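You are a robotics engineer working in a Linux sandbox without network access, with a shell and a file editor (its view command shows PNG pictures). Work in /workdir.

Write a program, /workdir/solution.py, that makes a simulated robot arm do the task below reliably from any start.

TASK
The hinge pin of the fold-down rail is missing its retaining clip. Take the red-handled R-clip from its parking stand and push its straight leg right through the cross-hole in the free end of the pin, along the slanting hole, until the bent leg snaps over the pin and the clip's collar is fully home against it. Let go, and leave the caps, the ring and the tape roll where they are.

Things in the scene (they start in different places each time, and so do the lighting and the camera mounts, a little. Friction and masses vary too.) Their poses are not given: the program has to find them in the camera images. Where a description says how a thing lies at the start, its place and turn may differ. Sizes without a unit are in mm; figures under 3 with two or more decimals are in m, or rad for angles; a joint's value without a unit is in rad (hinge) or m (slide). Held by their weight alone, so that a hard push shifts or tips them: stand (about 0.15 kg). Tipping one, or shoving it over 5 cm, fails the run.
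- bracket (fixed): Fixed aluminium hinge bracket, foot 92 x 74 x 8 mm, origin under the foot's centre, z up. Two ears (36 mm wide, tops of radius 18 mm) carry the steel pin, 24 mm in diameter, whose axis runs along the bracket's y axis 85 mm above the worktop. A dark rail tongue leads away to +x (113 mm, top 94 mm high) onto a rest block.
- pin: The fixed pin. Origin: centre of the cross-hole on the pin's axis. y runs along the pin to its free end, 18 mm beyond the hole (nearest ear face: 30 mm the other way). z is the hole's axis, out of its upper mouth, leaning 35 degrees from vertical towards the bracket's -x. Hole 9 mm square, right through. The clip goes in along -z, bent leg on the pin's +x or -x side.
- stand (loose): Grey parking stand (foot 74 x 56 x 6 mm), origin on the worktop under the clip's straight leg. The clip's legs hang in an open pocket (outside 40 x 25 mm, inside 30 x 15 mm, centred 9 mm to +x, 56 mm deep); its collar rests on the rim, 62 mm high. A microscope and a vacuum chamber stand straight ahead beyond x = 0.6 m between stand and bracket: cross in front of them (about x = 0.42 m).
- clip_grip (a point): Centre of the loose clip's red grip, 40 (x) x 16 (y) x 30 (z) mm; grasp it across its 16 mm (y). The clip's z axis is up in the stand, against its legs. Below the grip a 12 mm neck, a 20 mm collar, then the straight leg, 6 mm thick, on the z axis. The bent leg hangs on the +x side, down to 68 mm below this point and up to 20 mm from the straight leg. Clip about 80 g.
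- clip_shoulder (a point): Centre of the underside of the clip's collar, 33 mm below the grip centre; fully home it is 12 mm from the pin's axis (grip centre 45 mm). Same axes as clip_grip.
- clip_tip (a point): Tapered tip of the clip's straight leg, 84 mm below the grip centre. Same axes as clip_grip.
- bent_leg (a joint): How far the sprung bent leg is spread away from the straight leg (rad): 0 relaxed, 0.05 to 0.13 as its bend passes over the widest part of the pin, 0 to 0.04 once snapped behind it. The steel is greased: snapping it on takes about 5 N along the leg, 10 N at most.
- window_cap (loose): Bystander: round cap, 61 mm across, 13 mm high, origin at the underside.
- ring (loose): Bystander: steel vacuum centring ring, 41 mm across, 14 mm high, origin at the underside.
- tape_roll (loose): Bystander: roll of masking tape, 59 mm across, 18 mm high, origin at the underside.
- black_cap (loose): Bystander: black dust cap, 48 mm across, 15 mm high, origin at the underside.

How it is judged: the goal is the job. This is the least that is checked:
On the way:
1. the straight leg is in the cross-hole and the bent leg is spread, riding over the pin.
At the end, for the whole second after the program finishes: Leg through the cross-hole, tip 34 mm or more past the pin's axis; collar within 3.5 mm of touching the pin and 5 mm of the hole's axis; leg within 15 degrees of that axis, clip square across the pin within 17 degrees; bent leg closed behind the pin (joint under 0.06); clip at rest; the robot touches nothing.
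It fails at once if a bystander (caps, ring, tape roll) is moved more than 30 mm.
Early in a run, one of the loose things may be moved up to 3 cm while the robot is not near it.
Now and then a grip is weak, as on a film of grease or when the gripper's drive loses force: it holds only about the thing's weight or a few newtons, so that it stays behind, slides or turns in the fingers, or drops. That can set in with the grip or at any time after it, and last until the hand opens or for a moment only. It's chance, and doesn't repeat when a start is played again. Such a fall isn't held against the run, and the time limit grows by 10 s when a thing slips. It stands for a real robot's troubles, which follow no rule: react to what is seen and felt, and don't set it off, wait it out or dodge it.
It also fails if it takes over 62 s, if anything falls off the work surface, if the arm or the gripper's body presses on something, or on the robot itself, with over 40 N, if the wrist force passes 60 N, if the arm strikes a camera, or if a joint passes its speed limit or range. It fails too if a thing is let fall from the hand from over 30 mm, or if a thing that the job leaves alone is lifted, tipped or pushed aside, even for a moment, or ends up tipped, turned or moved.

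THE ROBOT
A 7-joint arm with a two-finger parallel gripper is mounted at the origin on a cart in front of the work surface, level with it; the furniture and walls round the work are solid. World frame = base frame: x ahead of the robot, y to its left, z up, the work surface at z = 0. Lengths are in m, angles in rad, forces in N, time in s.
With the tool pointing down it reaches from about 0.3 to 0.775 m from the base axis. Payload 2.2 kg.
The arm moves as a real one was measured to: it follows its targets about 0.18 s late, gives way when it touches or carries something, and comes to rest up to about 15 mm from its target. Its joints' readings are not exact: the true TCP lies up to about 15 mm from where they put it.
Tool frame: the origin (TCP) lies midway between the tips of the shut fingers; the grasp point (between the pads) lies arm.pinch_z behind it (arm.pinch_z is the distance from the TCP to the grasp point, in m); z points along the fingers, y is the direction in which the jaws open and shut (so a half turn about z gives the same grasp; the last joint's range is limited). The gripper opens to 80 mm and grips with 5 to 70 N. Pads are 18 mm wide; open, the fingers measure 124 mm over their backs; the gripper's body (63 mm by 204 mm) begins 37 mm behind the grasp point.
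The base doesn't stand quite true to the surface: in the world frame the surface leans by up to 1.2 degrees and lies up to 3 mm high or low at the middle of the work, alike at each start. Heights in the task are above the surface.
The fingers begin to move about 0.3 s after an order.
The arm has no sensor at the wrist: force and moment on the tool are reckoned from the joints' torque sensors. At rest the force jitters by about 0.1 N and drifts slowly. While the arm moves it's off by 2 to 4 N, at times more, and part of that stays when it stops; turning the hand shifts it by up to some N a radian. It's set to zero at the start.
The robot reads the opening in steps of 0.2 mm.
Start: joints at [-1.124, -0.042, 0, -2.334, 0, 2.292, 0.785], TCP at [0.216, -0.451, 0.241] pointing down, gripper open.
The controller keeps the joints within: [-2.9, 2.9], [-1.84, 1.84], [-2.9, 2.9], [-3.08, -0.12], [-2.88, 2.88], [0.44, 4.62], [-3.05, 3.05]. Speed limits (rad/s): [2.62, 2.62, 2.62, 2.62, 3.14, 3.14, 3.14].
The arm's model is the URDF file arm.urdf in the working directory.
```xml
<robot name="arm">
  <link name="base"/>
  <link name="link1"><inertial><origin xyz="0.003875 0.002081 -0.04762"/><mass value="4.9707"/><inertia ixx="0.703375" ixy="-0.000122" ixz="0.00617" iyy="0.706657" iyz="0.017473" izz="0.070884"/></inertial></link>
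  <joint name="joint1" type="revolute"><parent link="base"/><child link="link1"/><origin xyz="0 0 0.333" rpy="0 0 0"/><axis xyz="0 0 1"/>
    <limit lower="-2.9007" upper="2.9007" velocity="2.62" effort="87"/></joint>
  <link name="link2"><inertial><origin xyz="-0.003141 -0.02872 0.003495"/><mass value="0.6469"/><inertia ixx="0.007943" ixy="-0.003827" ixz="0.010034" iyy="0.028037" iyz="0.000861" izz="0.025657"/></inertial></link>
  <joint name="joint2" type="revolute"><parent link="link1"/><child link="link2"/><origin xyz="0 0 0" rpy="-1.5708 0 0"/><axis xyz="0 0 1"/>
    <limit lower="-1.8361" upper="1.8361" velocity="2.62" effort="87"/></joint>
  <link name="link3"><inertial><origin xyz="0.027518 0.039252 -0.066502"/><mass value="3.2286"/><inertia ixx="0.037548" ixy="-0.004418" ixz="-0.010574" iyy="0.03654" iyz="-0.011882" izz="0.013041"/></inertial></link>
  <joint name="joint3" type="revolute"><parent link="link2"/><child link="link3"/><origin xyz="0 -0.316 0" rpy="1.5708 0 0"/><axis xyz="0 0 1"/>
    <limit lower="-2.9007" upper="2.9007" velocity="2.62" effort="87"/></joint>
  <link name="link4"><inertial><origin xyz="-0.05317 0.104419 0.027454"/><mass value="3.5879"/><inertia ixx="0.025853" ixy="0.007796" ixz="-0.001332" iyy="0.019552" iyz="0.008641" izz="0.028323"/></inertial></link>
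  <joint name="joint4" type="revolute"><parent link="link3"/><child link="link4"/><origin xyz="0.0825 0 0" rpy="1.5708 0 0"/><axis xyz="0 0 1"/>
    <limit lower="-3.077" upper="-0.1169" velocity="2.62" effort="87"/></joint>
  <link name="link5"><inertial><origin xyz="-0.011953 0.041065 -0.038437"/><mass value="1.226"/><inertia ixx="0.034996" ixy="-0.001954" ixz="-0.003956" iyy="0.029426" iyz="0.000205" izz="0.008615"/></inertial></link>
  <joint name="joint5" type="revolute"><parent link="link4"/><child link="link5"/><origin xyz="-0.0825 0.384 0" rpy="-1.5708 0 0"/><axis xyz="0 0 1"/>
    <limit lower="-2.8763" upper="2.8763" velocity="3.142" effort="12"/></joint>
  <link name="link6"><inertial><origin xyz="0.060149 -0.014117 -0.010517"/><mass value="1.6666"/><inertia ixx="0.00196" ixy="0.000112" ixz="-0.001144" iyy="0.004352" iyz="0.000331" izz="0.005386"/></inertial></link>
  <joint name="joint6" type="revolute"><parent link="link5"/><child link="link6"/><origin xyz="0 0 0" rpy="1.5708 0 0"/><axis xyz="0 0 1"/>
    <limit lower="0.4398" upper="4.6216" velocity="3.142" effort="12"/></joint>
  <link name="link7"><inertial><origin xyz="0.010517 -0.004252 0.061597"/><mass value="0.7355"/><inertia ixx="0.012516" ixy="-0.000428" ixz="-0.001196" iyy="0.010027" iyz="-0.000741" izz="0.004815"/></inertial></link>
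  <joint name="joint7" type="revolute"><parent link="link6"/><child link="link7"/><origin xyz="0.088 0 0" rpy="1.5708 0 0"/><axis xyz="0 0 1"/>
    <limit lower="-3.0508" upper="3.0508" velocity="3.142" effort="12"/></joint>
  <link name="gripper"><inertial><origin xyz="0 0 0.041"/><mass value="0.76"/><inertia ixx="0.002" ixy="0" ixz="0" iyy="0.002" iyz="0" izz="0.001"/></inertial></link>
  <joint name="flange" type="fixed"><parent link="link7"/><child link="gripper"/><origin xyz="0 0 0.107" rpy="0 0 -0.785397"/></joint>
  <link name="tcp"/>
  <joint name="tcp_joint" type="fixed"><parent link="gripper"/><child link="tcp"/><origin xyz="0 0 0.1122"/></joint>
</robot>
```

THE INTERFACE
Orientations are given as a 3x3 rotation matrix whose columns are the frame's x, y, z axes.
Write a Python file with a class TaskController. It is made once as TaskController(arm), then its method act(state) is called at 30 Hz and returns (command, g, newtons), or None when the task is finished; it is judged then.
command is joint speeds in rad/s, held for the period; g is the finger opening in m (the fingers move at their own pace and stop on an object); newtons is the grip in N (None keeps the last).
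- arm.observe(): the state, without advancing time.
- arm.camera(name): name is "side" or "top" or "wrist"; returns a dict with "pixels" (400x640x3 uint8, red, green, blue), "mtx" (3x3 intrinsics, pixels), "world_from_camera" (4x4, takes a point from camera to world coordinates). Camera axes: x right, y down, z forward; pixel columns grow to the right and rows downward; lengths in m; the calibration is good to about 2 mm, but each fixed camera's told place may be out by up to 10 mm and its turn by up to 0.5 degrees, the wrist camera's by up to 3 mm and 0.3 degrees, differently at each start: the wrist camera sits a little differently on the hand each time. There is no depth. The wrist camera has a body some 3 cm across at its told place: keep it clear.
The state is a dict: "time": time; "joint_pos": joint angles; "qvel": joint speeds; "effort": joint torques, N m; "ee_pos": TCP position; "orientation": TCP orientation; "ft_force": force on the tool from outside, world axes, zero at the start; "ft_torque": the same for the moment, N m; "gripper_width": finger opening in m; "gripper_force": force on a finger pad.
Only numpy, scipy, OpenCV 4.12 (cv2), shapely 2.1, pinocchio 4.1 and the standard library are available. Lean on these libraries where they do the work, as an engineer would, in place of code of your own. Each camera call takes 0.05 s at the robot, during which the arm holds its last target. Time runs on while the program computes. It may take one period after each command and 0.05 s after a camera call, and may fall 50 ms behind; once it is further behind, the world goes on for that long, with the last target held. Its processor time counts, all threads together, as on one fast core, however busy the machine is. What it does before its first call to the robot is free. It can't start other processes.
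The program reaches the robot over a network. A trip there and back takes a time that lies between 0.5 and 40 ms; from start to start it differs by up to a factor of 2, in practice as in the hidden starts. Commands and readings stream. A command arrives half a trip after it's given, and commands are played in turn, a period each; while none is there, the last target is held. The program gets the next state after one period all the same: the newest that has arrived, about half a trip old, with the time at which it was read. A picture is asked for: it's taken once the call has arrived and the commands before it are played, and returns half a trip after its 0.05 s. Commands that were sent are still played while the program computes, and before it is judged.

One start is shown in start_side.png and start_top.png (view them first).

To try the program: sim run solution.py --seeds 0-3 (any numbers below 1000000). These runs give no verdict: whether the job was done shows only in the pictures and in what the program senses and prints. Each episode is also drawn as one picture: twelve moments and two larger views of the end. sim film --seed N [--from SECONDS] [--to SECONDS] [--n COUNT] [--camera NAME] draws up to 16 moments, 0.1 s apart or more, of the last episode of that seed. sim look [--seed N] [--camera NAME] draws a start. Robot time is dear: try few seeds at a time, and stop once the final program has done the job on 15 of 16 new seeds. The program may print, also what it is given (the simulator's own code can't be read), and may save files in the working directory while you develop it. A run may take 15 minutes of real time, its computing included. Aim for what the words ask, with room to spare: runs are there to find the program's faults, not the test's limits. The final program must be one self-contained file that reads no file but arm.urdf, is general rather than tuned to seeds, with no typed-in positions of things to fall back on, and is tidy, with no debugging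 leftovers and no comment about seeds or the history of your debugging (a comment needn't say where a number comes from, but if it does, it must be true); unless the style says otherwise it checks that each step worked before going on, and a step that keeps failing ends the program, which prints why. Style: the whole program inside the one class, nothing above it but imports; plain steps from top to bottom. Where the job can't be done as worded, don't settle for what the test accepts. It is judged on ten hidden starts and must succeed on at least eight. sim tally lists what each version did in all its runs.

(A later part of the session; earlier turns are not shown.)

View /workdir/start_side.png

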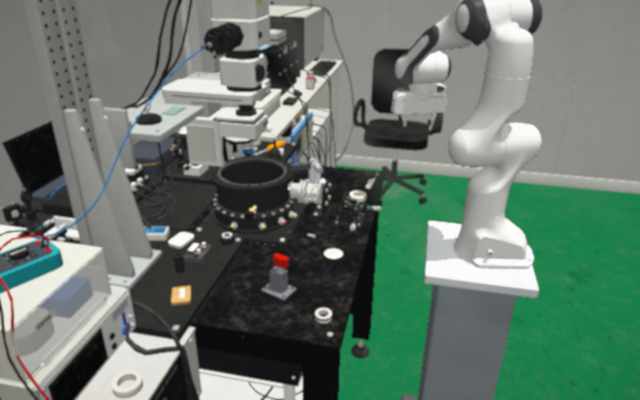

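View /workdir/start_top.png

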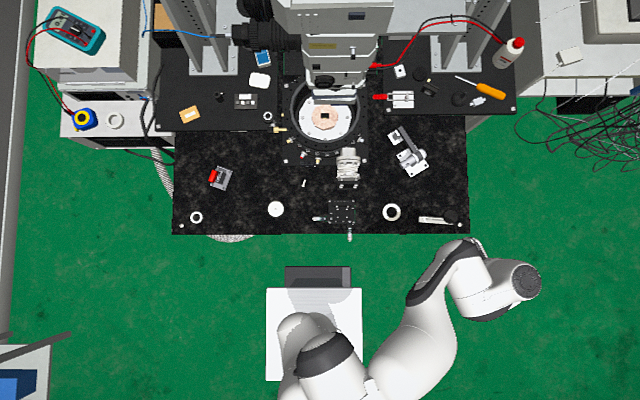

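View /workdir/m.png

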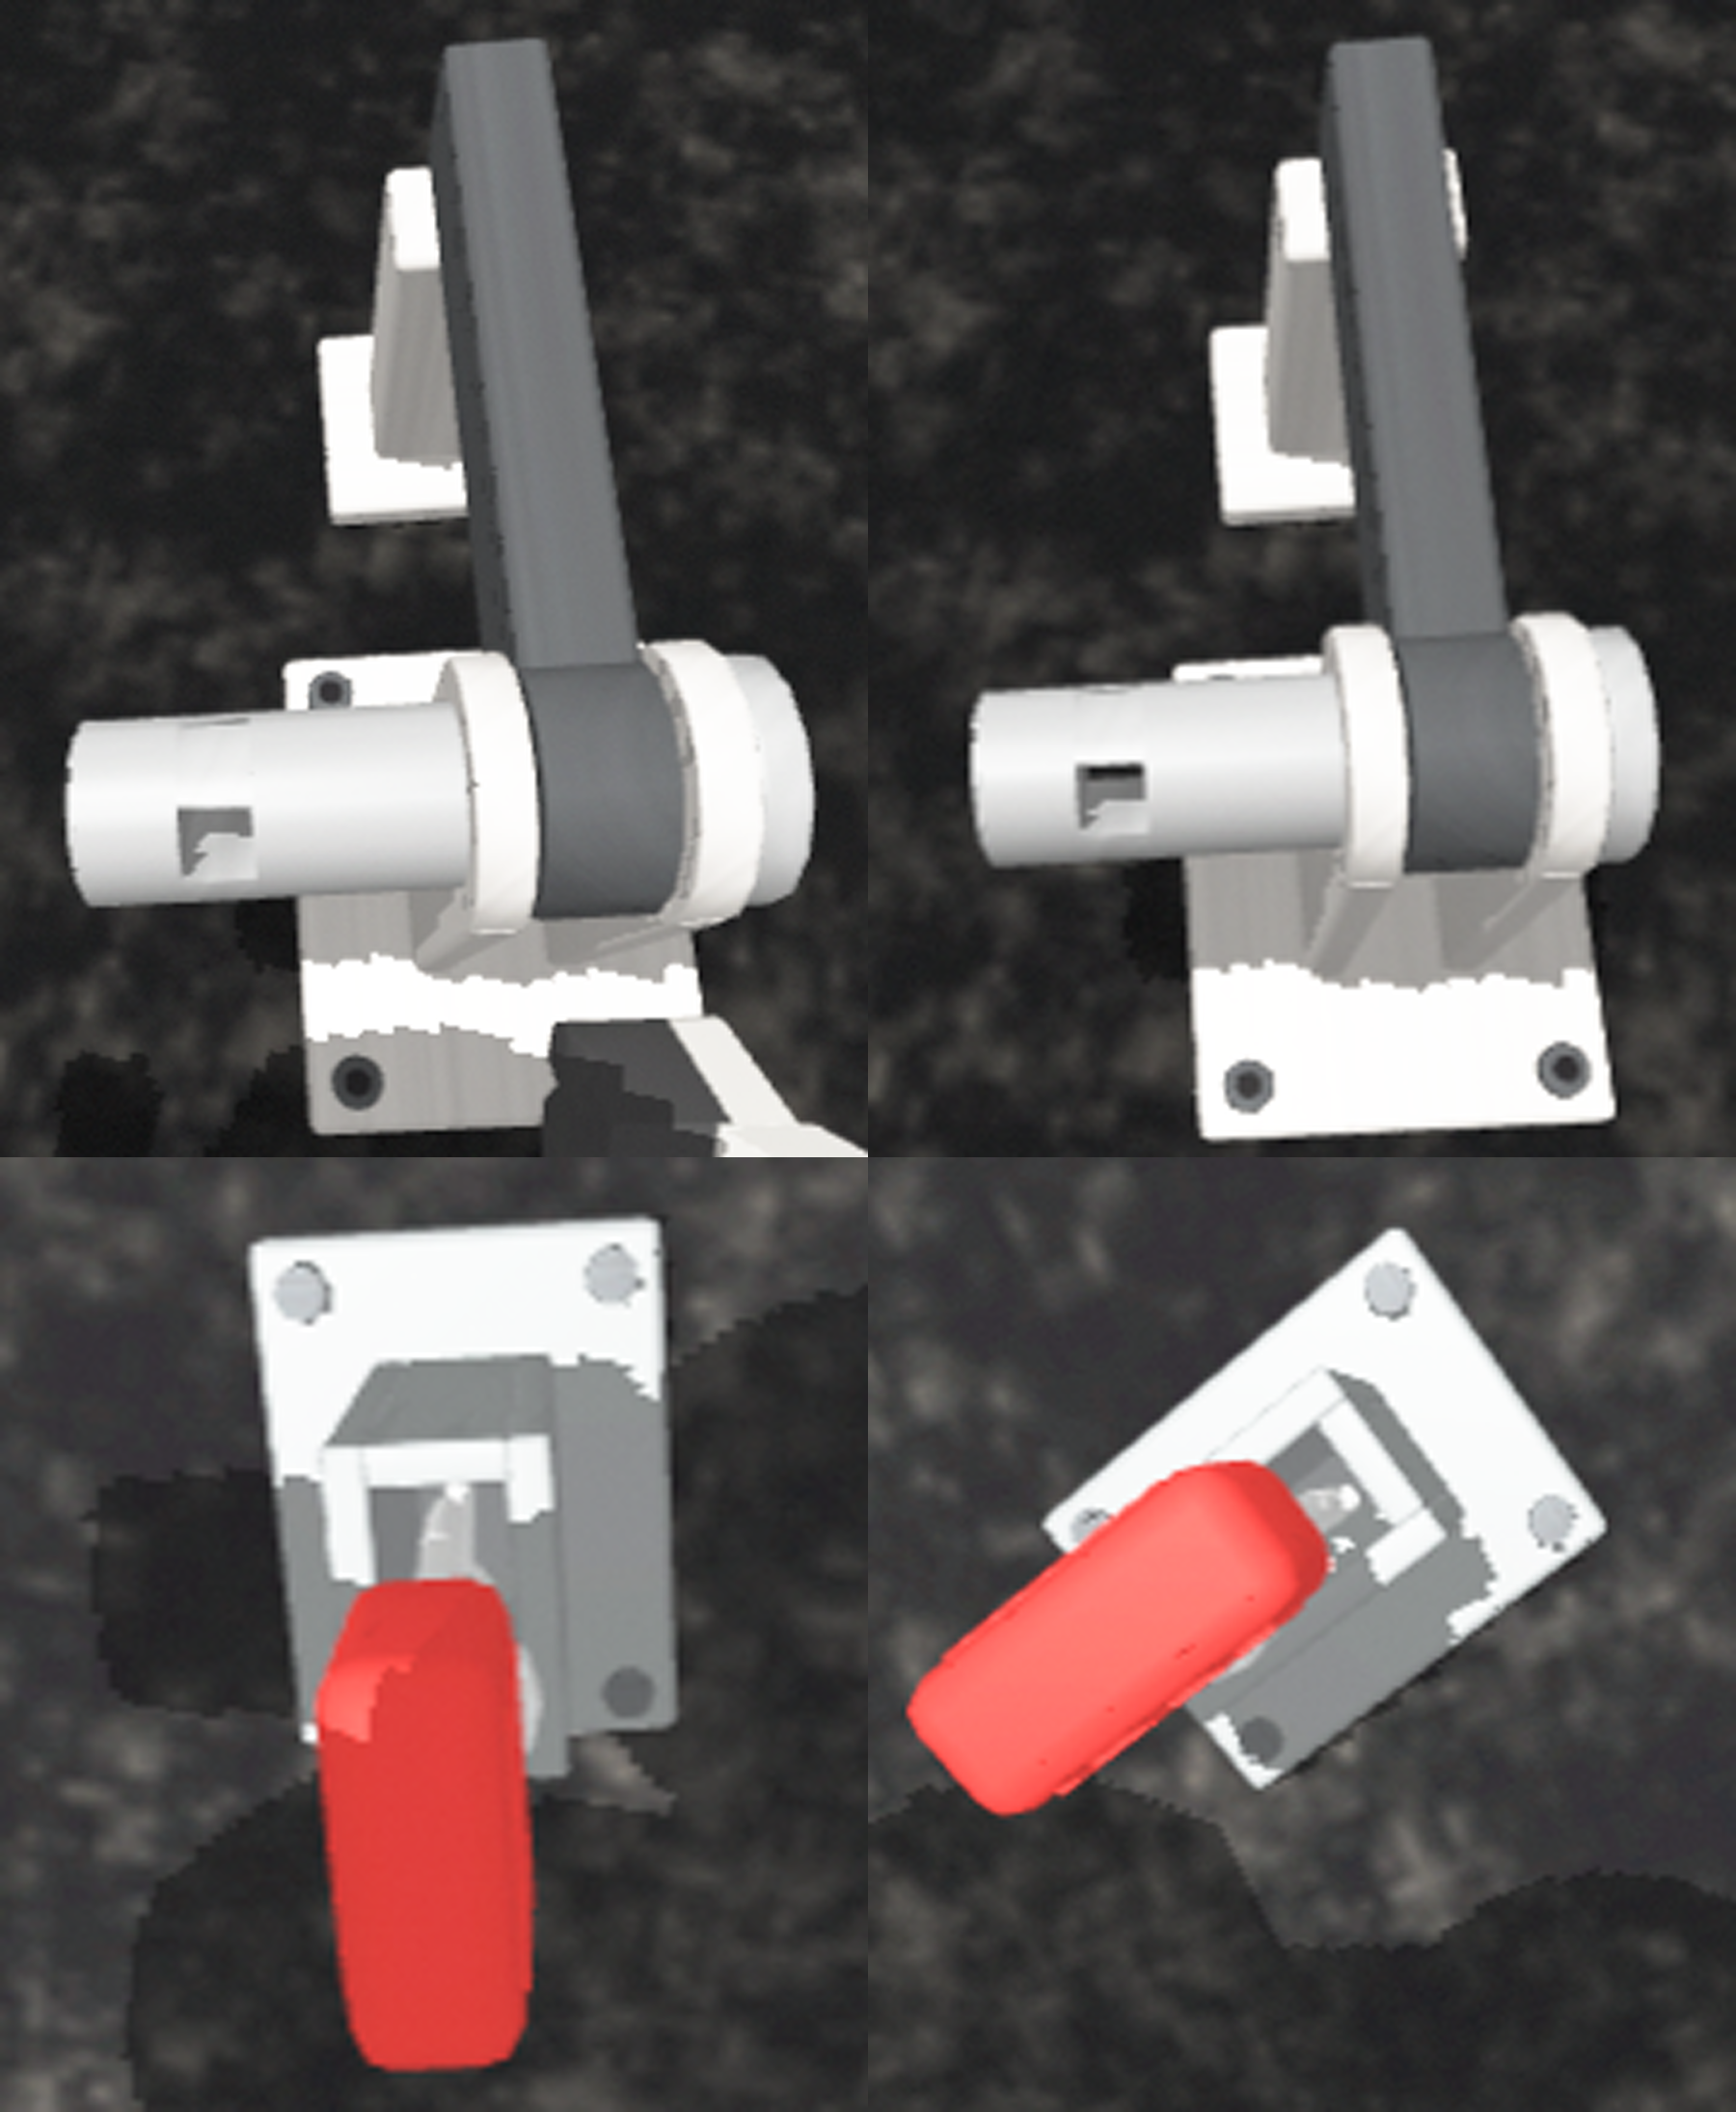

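```bash
cd /workdir; cat > ident.py <<'E'
import pickle,sys
exec(open('base.txt').read())
from scipy.optimize import least_squares
b=Base(None)
log,pics=pickle.load(open('d/p1.pkl','rb'))
t=np.array([s['time'] for s,_ in log]);Q=np.array([s['joint_pos'] for s,_ in log]);V=np.array([s['qvel'] for s,_ in log]);C=np.array([q for _,q in log])
E=np.array([s['effort'] for s,_ in log])
print('q noise',Q[335:345].std(0),'v',V[335:345].std(0))
J=np.array([pin.computeFrameJacobian(b.m,b.d,q,b.m.getFrameId('gripper'),pin.LOCAL_WORLD_ALIGNED).copy() for q in Q])
Jt=np.array([pin.computeFrameJacobian(b.m,b.d,q,b.f,pin.LOCAL_WORLD_ALIGNED).copy() for q in Q])
Vs=np.gradient(Q,t,axis=0);A=np.gradient(Vs,t,axis=0)
dyn=np.array([pin.rnea(b.m,b.d,q,v,a)-pin.computeGeneralizedGravity(b.m,b.d,q).copy()*0 for q,v,a in zip(Q,Vs,A)])-np.array([pin.computeGeneralizedGravity(b.m,b.d,q).copy() for q in Q])
for nm,JJ in (('flange',J),('tcp',Jt)):
 for dl in (0,.02,.04,.06):
  e=np.array([np.interp(t-dl,t,C[:,j]) for j in range(7)]).T-Q
  def res(p):
    kq=p[:7];kx=np.repeat(p[7:9],3);dq=p[9:16];dx=np.repeat(p[16:18],3);fc=p[18:25];off=p[25:32];arm=p[32:39]
    tau=kq*e-dq*Vs+np.einsum('nij,ni->nj',JJ,kx*np.einsum('nij,nj->ni',JJ,e)-dx*np.einsum('nij,nj->ni',JJ,Vs))
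    r=tau-fc*np.sign(Vs)-off-dyn-arm*A
    return np.r_[r[np.abs(Vs)>.01],(kq-[40,30,50,25,35,25,10])*.1]
  p0=np.r_[40,30,50,25,35,25,10,750,15,4,6,5,5,3,2,1,37,2,np.ones(7)*.5,np.zeros(14)]
  r=least_squares(res,p0,loss='soft_l1',f_scale=.1);p=r.x.round(2);print(nm,dl,r.cost,np.median(abs(r.fun)));print(' ',p[:7],p[7:9],p[9:16],p[16:18],'\n  fc',p[18:25],p[25:32],p[32:])
E
python3 ident.py
```

```text
q noise [0. 0. 0. 0. 0. 0. 0.] v [0.001  0.0012 0.0011 0.0011 0.0014 0.0013 0.0015]
flange 0 13.68436157824066 0.04461770487658675
  [19.41 -6.24 37.26 15.71  7.87 13.01  0.98] [210.01   3.96] [ 2.48 -0.83  6.67  3.88  1.16  1.71  0.19] [32.94  0.71] 
  fc [0.51 0.1  0.42 0.59 0.21 0.29 0.09] [-0.21 -0.25 -0.14  0.41 -0.03  0.01 -0.  ] [ 0.09 -0.77  0.32  0.38  0.06  0.13  0.02]
flange 0.02 12.542210053320135 0.04311039212062684
  [28.04 -7.52 49.05 17.89 13.52 15.66  2.17] [246.53   5.88] [ 3.66 -0.85  7.94  4.27  1.76  1.88  0.35] [33.4   0.97] 
  fc [0.61 0.13 0.51 0.67 0.34 0.34 0.15] [-0.26 -0.3  -0.15  0.46 -0.04  0.01  0.  ] [ 0.16 -0.75  0.35  0.34  0.09  0.13  0.03]
flange 0.04 11.581713360558362 0.03798233293353697
  [34.52 -9.67 57.79 18.52 20.47 18.28  3.83] [289.16   8.23] [ 4.25 -0.99  8.29  4.29  2.29  1.96  0.52] [33.45  1.24] 
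  fc [0.69 0.14 0.59 0.72 0.5  0.4  0.23] [-0.29 -0.36 -0.17  0.53 -0.06  0.01  0.  ] [ 0.14 -0.74  0.29  0.24  0.09  0.11  0.04]
flange 0.06 11.48861147747589 0.037021518223594146
  [ 40.09 -11.43  68.58  18.23  26.1   20.32   4.91] [337.27  10.15] [ 4.49 -0.99  8.52  4.16  2.43  1.89  0.57] [32.51  1.35] 
  fc [0.76 0.18 0.67 0.76 0.63 0.44 0.29] [-0.33 -0.42 -0.21  0.6  -0.08  0.02  0.01] [ 0.09 -0.73  0.21  0.11  0.06  0.07  0.03]
tcp 0 18.521961766729362 0.05816066236997379
  [35.89 -7.41 21.38  7.77  6.82 24.15  0.48] [185.6    1.64] [ 5.13 -1.21  4.42  2.75  0.98  3.15  0.09] [28.17  0.3 ] 
  fc [ 0.54 -0.13  0.29  0.54  0.21  0.6   0.04] [-0.3  -0.21 -0.15  0.4  -0.01 -0.06 -0.  ] [ 0.22 -1.   -0.03  0.3   0.02  0.28  0.01]
tcp 0.02 17.862922451262882 0.06223610548864217
  [40.12 -9.1  25.84  8.55 10.9  26.53  1.19] [211.95   2.79] [ 5.29 -1.42  4.78  2.95  1.38  3.18  0.18] [27.93  0.48] 
  fc [ 0.57 -0.14  0.34  0.61  0.31  0.65  0.08] [-0.31 -0.25 -0.17  0.45 -0.01 -0.07  0.  ] [ 0.16 -1.02 -0.06  0.26  0.03  0.26  0.02]
tcp 0.04 17.64616093199009 0.05995296513585728
  [ 46.11 -11.37  31.71   8.84  16.56  30.9    2.42] [242.15   4.43] [ 5.6  -1.7   5.17  3.09  1.8   3.39  0.32] [26.96  0.7 ] 
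  fc [ 0.62 -0.16  0.39  0.67  0.45  0.73  0.13] [-0.33 -0.29 -0.18  0.51 -0.02 -0.08  0.01] [ 0.09 -1.03 -0.11  0.19  0.03  0.23  0.02]
tcp 0.06 18.322364362660355 0.06311413130822127
  [ 56.13 -11.86  36.95   8.12  19.68  33.68   3.04] [264.15   5.15] [ 6.18 -1.64  5.29  3.09  1.77  3.3   0.33] [23.91  0.74] 
  fc [ 0.68 -0.13  0.45  0.68  0.52  0.76  0.16] [-0.4  -0.31 -0.21  0.55 -0.03 -0.08  0.01] [ 0.02 -1.02 -0.19  0.08  0.    0.18  0.02]
```

```bash
cd /workdir; sed -i "s/(kq-\[40,30,50,25,35,25,10\])\*.1/(kq-[40,30,50,25,35,25,10])*30/; s/(0,.02,.04,.06)/(0.02,.04,.06,.08,.1)/; s/,('tcp',Jt))/,)/" ident.py; python3 ident.py
```

```text
q noise [0. 0. 0. 0. 0. 0. 0.] v [0.001  0.0012 0.0011 0.0011 0.0014 0.0013 0.0015]
flange 0.02 18.508577774605474 0.07221089111372234
  [40. 30. 50. 25. 35. 25. 10.] [247.81   7.15] [5.69 6.28 8.26 5.8  4.71 3.17 1.52] [32.29  1.24] 
  fc [0.72 1.03 0.54 0.81 0.8  0.54 0.37] [-0.33 -0.42 -0.16  0.46 -0.08 -0.03  0.  ] [0.32 0.29 0.38 0.47 0.26 0.21 0.12]
flange 0.04 16.48571175935992 0.05907983882213076
  [40. 30. 50. 25. 35. 25. 10.] [291.38   9.16] [5.1  5.96 7.26 5.57 4.02 2.78 1.33] [33.01  1.43] 
  fc [0.74 1.07 0.57 0.84 0.81 0.54 0.4 ] [-0.33 -0.5  -0.18  0.53 -0.09 -0.02  0.01] [0.21 0.23 0.23 0.32 0.17 0.15 0.09]
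flange 0.06 16.24620415234975 0.04841820806113542
  [40. 30. 50. 25. 35. 25. 10.] [344.27  10.59] [4.49 5.62 6.23 5.36 3.33 2.38 1.13] [33.14  1.45] 
  fc [0.77 1.13 0.61 0.89 0.81 0.53 0.42] [-0.33 -0.58 -0.22  0.61 -0.1   0.    0.01] [0.1  0.16 0.11 0.16 0.09 0.09 0.06]
flange 0.08 18.416952356565123 0.05738268182820291
  [40. 30. 50. 25. 35. 25. 10.] [389.06  10.51] [3.76 5.23 5.28 5.14 2.65 1.97 0.94] [30.96  1.23] 
  fc [0.78 1.16 0.62 0.92 0.81 0.51 0.41] [-0.36 -0.61 -0.3   0.65 -0.1   0.02  0.01] [-0.01  0.03 -0.04 -0.03  0.02  0.04  0.03]
flange 0.1 22.50945130594453 0.08188587172921037
  [40. 30. 50. 25. 35. 25. 10.] [395.86   9.15] [2.84 4.77 4.52 4.92 1.98 1.6  0.75] [24.44  0.9 ] 
  fc [0.79 1.15 0.57 0.9  0.79 0.49 0.38] [-0.4  -0.57 -0.39  0.64 -0.1   0.03  0.01] [-0.17 -0.17 -0.23 -0.2  -0.04 -0.    0.01]
```

```bash
cd /workdir; cat > ctl.py <<'E'
exec(open('base.txt').read())
b=Base(None); fl=b.m.getFrameId('gripper')
KQ=np.array([40,30,50,25,35,25,10.]);FC=np.array([.77,1.13,.61,.89,.81,.53,.42]);OFF=np.array([-.33,-.58,-.22,.61,-.1,0,0]);DQ=np.array([4.3,5.6,6,5.3,3.2,2.3,1.1])
def KD(q,kx=360,kr=11):
    J=pin.computeFrameJacobian(b.m,b.d,q,fl,pin.LOCAL_WORLD_ALIGNED)
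    return np.diag(KQ)+J.T@np.diag([kx]*3+[kr]*3)@J,np.diag(DQ)+J.T@np.diag([33]*3+[1.4]*3)@J
def sim(par,rng,dist):
    al,e0,ki,esat,kp,lead=par
    q=b.ik(b.pose([.4,-.38,.2],.3,.6),np.array([-.7,.2,0,-2.2,0,2.4,.0]));v=np.zeros(7)
    fc=FC*rng.uniform(.8,1.25,7);off=OFF+rng.normal(0,.25,7)*FC;dl=rng.integers(1,4)
    K,D=KD(q,400,13);M=pin.crba(b.m,b.d,q);M=np.triu(M)+np.triu(M,1).T+.08*np.eye(7);dt=1/240;Ai=np.linalg.inv(M+dt*D)
    K0,D0=KD(q);T0=b.fk(q);d=rng.normal(size=3);d*=dist/np.linalg.norm(d);T1=T0.copy();T1[:3,3]+=d;q0=q.copy();q1=b.ik(T1,q)
    n=30 if dist>.02 else 10
    def ref(i): u=np.clip(i/n,0,1);return q0+(q1-q0)*u**3*(10-15*u+6*u*u)
    I=np.zeros(7);buf=[q.copy()]*dl;f=np.zeros(7);out=[];hist=[]
    for i in range(n+45):
        r=ref(i);vr=(ref(i)-ref(i-1))*30;e=ref(i-lead)-q
        I+=ki*FC*np.clip(e/esat,-1,1)/30
        tau=al*FC*np.clip(e/e0+vr/.02,-1,1)+I+D0@vr+OFF
        buf.append(r+kp*e+np.linalg.solve(K0,tau));qc=buf.pop(0)
        for k in range(8):
            vf=Ai@(M@v+dt*(K@(qc-q)-off))
            for it in range(4):
                for j in range(7): f[j]=np.clip(f[j]-(vf[j]+dt*Ai[j]@f)/(dt*Ai[j,j]),-fc[j],fc[j])
            v=vf+dt*Ai@f;q=q+v*dt
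        out.append(np.linalg.norm(b.fk(q)[:3,3]-b.fk(ref(i-lead))[:3,3]))
    out=np.array(out)*1e3
    return out[:n].max(),out[n+6],out[n+12],out[n+20],out[n+30:].max()
if __name__=='__main__':
  from multiprocessing import Pool
  def ev(par):
    rng=np.random.default_rng(0)
    return par,np.mean([sim(par,rng,.08) for _ in range(5)],0).round(2),np.mean([sim(par,rng,.003) for _ in range(5)],0).round(2)
  import itertools
  ps=list(itertools.product([.6,.85],[.001,.002,.004],[1,2.5],[.003,.008],[0,.6],[3]))
  for r in Pool(4).map(ev,ps): print(*r)
E
OMP_NUM_THREADS=1 python3 ctl.py
```

```text
(0.6, 0.001, 1, 0.003, 0, 3) [9.87 3.78 2.59 1.6  0.86] [1.17 1.26 1.3  0.82 0.49]
(0.6, 0.001, 1, 0.003, 0.6, 3) [10.05  1.67  1.15  0.88  0.48] [1.08 0.94 0.68 0.51 0.43]
(0.6, 0.001, 1, 0.008, 0, 3) [9.5  3.76 2.55 1.8  0.99] [1.18 1.26 1.34 1.32 1.17]
(0.6, 0.001, 1, 0.008, 0.6, 3) [9.86 1.71 1.16 1.09 0.91] [1.09 1.03 0.92 0.82 0.69]
(0.6, 0.001, 2.5, 0.003, 0, 3) [12.49  4.79  2.11  1.45  1.77] [1.15 1.03 0.76 0.64 0.72]
(0.6, 0.001, 2.5, 0.003, 0.6, 3) [12.18  2.08  1.31  1.14  1.36] [1.07 0.73 0.53 0.54 0.54]
(0.6, 0.001, 2.5, 0.008, 0, 3) [12.02  4.72  1.97  1.76  1.79] [1.17 1.29 1.24 0.81 0.51]
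(0.6, 0.001, 2.5, 0.008, 0.6, 3) [11.62  1.9   1.43  1.4   0.75] [1.08 0.94 0.63 0.5  0.44]
(0.6, 0.002, 1, 0.003, 0, 3) [10.13  4.26  2.78  1.61  0.72] [1.2  1.35 1.38 1.   0.75]
(0.6, 0.002, 1, 0.003, 0.6, 3) [10.15  2.13  1.2   0.93  0.54] [1.12 1.   0.74 0.66 0.62]
(0.6, 0.002, 1, 0.008, 0, 3) [9.85 4.22 2.7  1.78 0.98] [1.21 1.36 1.43 1.42 1.25]
(0.6, 0.002, 1, 0.008, 0.6, 3) [9.94 2.11 1.19 1.15 0.96] [1.13 1.08 0.99 0.92 0.81]
(0.6, 0.002, 2.5, 0.003, 0, 3) [12.78  5.21  2.27  1.7   1.86] [1.19 1.15 0.92 0.73 0.58]
(0.6, 0.002, 2.5, 0.003, 0.6, 3) [12.24  2.34  1.37  1.22  1.31] [1.11 0.81 0.59 0.63 0.51]
(0.6, 0.002, 2.5, 0.008, 0, 3) [12.35  5.23  2.14  1.89  1.78] [1.2  1.38 1.32 1.02 0.8 ]
(0.6, 0.002, 2.5, 0.008, 0.6, 3) [11.77  2.22  1.57  1.38  0.88] [1.12 1.   0.71 0.69 0.61]
(0.6, 0.004, 1, 0.003, 0, 3) [10.25  4.68  2.9   1.7   0.84] [1.22 1.57 1.55 1.31 0.96]
(0.6, 0.004, 1, 0.003, 0.6, 3) [10.17  2.23  1.19  1.    0.77] [1.14 1.21 1.03 0.97 0.76]
(0.6, 0.004, 1, 0.008, 0, 3) [9.96 4.61 2.89 1.95 1.33] [1.22 1.53 1.6  1.58 1.53]
(0.6, 0.004, 1, 0.008, 0.6, 3) [9.97 2.22 1.24 1.07 1.  ] [1.14 1.25 1.19 1.14 1.11]
(0.6, 0.004, 2.5, 0.003, 0, 3) [13.06  5.62  2.3   1.68  1.8 ] [1.21 1.47 1.06 0.63 0.46]
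(0.6, 0.004, 2.5, 0.003, 0.6, 3) [12.27  2.24  1.59  1.36  1.12] [1.13 0.92 0.77 0.58 0.44]
(0.6, 0.004, 2.5, 0.008, 0, 3) [12.58  5.53  2.12  1.82  1.87] [1.22 1.6  1.52 1.32 1.01]
(0.6, 0.004, 2.5, 0.008, 0.6, 3) [11.79  2.08  1.82  1.55  0.95] [1.14 1.21 1.01 0.98 0.78]
(0.85, 0.001, 1, 0.003, 0, 3) [10.71  2.5   1.06  0.72  0.53] [0.89 0.83 0.58 0.51 0.4 ]
(0.85, 0.001, 1, 0.003, 0.6, 3) [10.68  1.77  1.02  0.77  0.55] [0.83 0.66 0.49 0.39 0.38]
(0.85, 0.001, 1, 0.008, 0, 3) [10.54  2.36  1.03  0.83  0.71] [0.9  0.92 0.8  0.63 0.58]
(0.85, 0.001, 1, 0.008, 0.6, 3) [10.35  1.6   1.    0.8   0.54] [0.83 0.73 0.58 0.53 0.49]
(0.85, 0.001, 2.5, 0.003, 0, 3) [12.84  3.1   1.5   1.47  1.61] [0.89 0.62 0.56 0.41 0.32]
(0.85, 0.001, 2.5, 0.003, 0.6, 3) [12.41  2.1   1.82  1.38  1.29] [0.82 0.7  0.54 0.36 0.26]
(0.85, 0.001, 2.5, 0.008, 0, 3) [12.25  2.83  1.35  1.59  1.15] [0.89 0.81 0.53 0.51 0.41]
(0.85, 0.001, 2.5, 0.008, 0.6, 3) [11.94  2.15  1.49  1.25  0.86] [0.83 0.65 0.49 0.39 0.39]
(0.85, 0.002, 1, 0.003, 0, 3) [11.17  2.94  1.21  0.96  0.84] [0.97 0.9  0.65 0.62 0.59]
(0.85, 0.002, 1, 0.003, 0.6, 3) [10.76  1.99  1.24  1.27  0.74] [0.9  0.75 0.64 0.61 0.59]
(0.85, 0.002, 1, 0.008, 0, 3) [10.76  2.87  1.17  1.06  1.  ] [0.97 0.99 0.89 0.74 0.69]
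(0.85, 0.002, 1, 0.008, 0.6, 3) [10.46  1.92  1.37  1.15  0.85] [0.9  0.82 0.72 0.69 0.67]
(0.85, 0.002, 2.5, 0.003, 0, 3) [13.45  3.69  2.02  1.65  1.7 ] [0.96 0.69 0.73 0.58 0.49]
(0.85, 0.002, 2.5, 0.003, 0.6, 3) [12.58  2.37  1.43  1.83  1.28] [0.89 0.74 0.66 0.55 0.44]
(0.85, 0.002, 2.5, 0.008, 0, 3) [12.84  3.32  1.93  2.04  1.6 ] [0.97 0.89 0.62 0.61 0.59]
(0.85, 0.002, 2.5, 0.008, 0.6, 3) [12.07  2.54  1.68  1.64  0.88] [0.9  0.74 0.64 0.61 0.59]
(0.85, 0.004, 1, 0.003, 0, 3) [11.38  3.49  1.36  0.97  0.92] [1.02 1.18 1.03 0.91 0.79]
(0.85, 0.004, 1, 0.003, 0.6, 3) [10.74  1.74  1.75  1.32  0.86] [0.94 0.9  0.82 0.69 0.6 ]
(0.85, 0.004, 1, 0.008, 0, 3) [11.03  3.36  1.4   1.14  1.1 ] [1.02 1.22 1.16 1.13 1.08]
(0.85, 0.004, 1, 0.008, 0.6, 3) [10.48  1.68  1.85  1.42  1.07] [0.95 0.94 0.89 0.89 0.86]
(0.85, 0.004, 2.5, 0.003, 0, 3) [13.75  3.94  2.1   1.83  1.49] [1.01 0.96 0.73 0.57 0.38]
(0.85, 0.004, 2.5, 0.003, 0.6, 3) [12.57  2.5   1.89  2.    1.11] [0.93 0.83 0.71 0.5  0.43]
(0.85, 0.004, 2.5, 0.008, 0, 3) [13.16  3.73  1.94  2.18  1.67] [1.02 1.17 1.02 0.91 0.81]
(0.85, 0.004, 2.5, 0.008, 0.6, 3) [12.05  2.5   2.28  2.01  1.22] [0.95 0.89 0.82 0.71 0.61]
```

```bash
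cd /workdir; cat > vis.py <<'E'
import numpy as np,cv2,pickle,shapely,itertools
import pinocchio as pin
from scipy.optimize import least_squares
from scipy.spatial.transform import Rotation as Rot
np.set_printoptions(precision=3,suppress=True,linewidth=200)
def box(x,y,z): return np.array(list(itertools.product(x,y,z)),float)*1e-3
def ycyl(r,y,z=85,n=32):
    a=np.arange(n)*2*np.pi/n
    return np.array([(r*np.cos(t),v,z+r*np.sin(t)) for t in a for v in y])*1e-3
def proj(P,M,K):
    c=P@M[:3,:3].T+M[:3,3]; return c[:,:2]/c[:,2:]*K[0,0]+K[:2,2]
def outline(parts,M,K,step=2):
    hs=[];
    for P in parts:
        uv=proj(P,M,K); h=cv2.convexHull(uv.astype(np.float32),returnPoints=False)[:,0]; hs.append((h,uv[h]))
    U=shapely.union_all([shapely.Polygon(u) for h,u in hs]); out=[]
    for k,(h,u) in enumerate(hs):
        d=np.roll(u,-1,0)-u; L=np.linalg.norm(d,axis=1); c=np.r_[0,L.cumsum()]; s=np.arange(step/2,c[-1],step); i=np.searchsorted(c,s)-1; f=(s-c[i])/L[i]
        n=np.c_[d[i,1],-d[i,0]]/L[i,None]; p=u[i]+f[:,None]*d[i]
        ok=~shapely.contains_xy(U,*(p+n*.5).T)&~shapely.contains_xy(U,*(p+n*3).T)
        out.append(np.c_[np.full(len(i),k),h[i],np.roll(h,-1)[i],f,n][ok])
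    return np.vstack(out)
def pts(parts,o):
    off=np.r_[0,np.cumsum([len(p) for p in parts])];A=np.vstack(parts);k=off[o[:,0].astype(int)]
    return A[k+o[:,1].astype(int)]*(1-o[:,3:4])+A[k+o[:,2].astype(int)]*o[:,3:4]
def edges(im,uv,n,reach,thr=12):
    s=np.arange(-reach-1,reach+1.01,.5); g=(uv[:,None]+s[None,:,None]*n[:,None]).astype(np.float32)
    pr=cv2.remap(im,g,None,cv2.INTER_LINEAR,borderMode=cv2.BORDER_REPLICATE)
    d=pr[:,:-2]-pr[:,2:]; s=s[1:-1]; i=d[:,1:-1].argmax(1)+1; r=np.arange(len(i)); a,b,c=d[r,i-1],d[r,i],d[r,i+1]
    ok=(b>thr)&(b>=a)&(b>=c)
    return uv+n*(s[i]+.25*(a-c)/np.minimum(a-2*b+c,-1e-6))[:,None],ok
def dT(x):
    T=np.eye(4);T[:3,:3]=pin.exp3(np.array(x[3:6]));T[:3,3]=x[:3];return T
def draw(c,parts,M,k=4,pad=15):
    uvs=[proj(P,M,c['mtx']) for P in parts];a=np.vstack(uvs);x0,y0=np.maximum(a.min(0)-pad,0).astype(int);x1,y1=(a.max(0)+pad).astype(int)
    im=cv2.resize(c['pixels'][y0:y1,x0:x1,::-1],None,fx=k,fy=k,interpolation=cv2.INTER_CUBIC)
    for uv in uvs: cv2.polylines(im,[cv2.convexHull((((uv-[x0,y0]+.5)*k-.5)*16).astype(np.int32))],True,(0,255,0),1,cv2.LINE_AA,4)
    return im
def tile(ims,n,f='m.png'):
    H=max(i.shape[0] for i in ims);W=max(i.shape[1] for i in ims);ims=[np.pad(i,((0,H-i.shape[0]),(0,W-i.shape[1]),(0,0))) for i in ims]
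    while len(ims)%n: ims.append(ims[0]*0)
    cv2.imwrite(f,np.vstack([np.hstack(ims[i:i+n]) for i in range(0,len(ims),n)]))
E
cat > tri.py <<'E'
from vis import *
log,pics=pickle.load(open('d/p1.pkl','rb'))
def A(x,y): return np.array([260+x/3.858,15+y/3.858])-.5
def B(x,y): return np.array([270+(x-868)/4.822,35+y/4.822])-.5
c=pics[3];K=c['mtx']
P=np.array([[-46,37,8],[-46,-37,8],[46,37,8],[113,7,94],[113,-7,94],[-6.3,51.5,95.2]])*1e-3
U=np.array([B(1198,1133),B(1615,1110),B(1175,665),B(1333,45),B(1428,38),B(1076,765)])
T=dT([.465,-.42,0,0,0,.2]);M0=np.linalg.inv(c['world_from_camera'])@T
r=least_squares(lambda x:np.r_[(proj(P[:3],M0@dT(x),K)-U[:3]).ravel(),x[3:5]*100],np.zeros(6));T=T@dT(r.x);print(T,r.fun)
def ray(uv,ax,val):
    W=np.linalg.inv(T)@c['world_from_camera'];d=W[:3,:3]@np.linalg.solve(K,[*uv,1]);return 1e3*(W[:3,3]+d*(val*1e-3-W[ax,3])/d[ax])
for n,uv,z in [('rail',(1333,45),94),('rail',(1428,38),94),('post',(1277,162),76),('post',(1283,260),76),('postR',(1452,150),76),('postfoot',(1272,450),6),('rf',(1210,330),6),('rf',(1222,515),6),('hole',(1076,765),97),('hole',(1144,763),97),('ear',(1340,630),101),('ear',(1385,627),101),('ear',(1530,617),101),('ear',(1575,615),101),('head',(1620,630),99),('end',(985,692),95)]: print(n,ray(B(*uv),2,z))
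np.save('d/T0.npy',T)
E
python3 tri.py
```

```text
[[ 0.962 -0.272  0.002  0.465]
 [ 0.272  0.962  0.003 -0.424]
 [-0.003 -0.002  1.     0.006]
 [ 0.     0.     0.     1.   ]] [ 1.117  0.182 -0.772  0.485 -0.38  -0.736 -0.235  0.246]
rail [113.44    8.887  94.   ]
rail [113.733  -5.944  94.   ]
post [107.296  16.677  76.   ]
post [88.137 17.246 76.   ]
postR [107.698 -12.54   76.   ]
postfoot [93.251 13.281  6.   ]
rf [123.239  24.362   6.   ]
rf [78.767 24.849  6.   ]
hole [-2.607 53.461 97.   ]
hole [-2.839 44.592 97.   ]
ear [ 12.631  18.075 101.   ]
ear [ 12.705  12.186 101.   ]
ear [ 12.989  -6.791 101.   ]
ear [ 12.922 -12.657 101.   ]
head [ 11.276 -18.903  99.   ]
end [ 8.971 65.34  95.   ]
```

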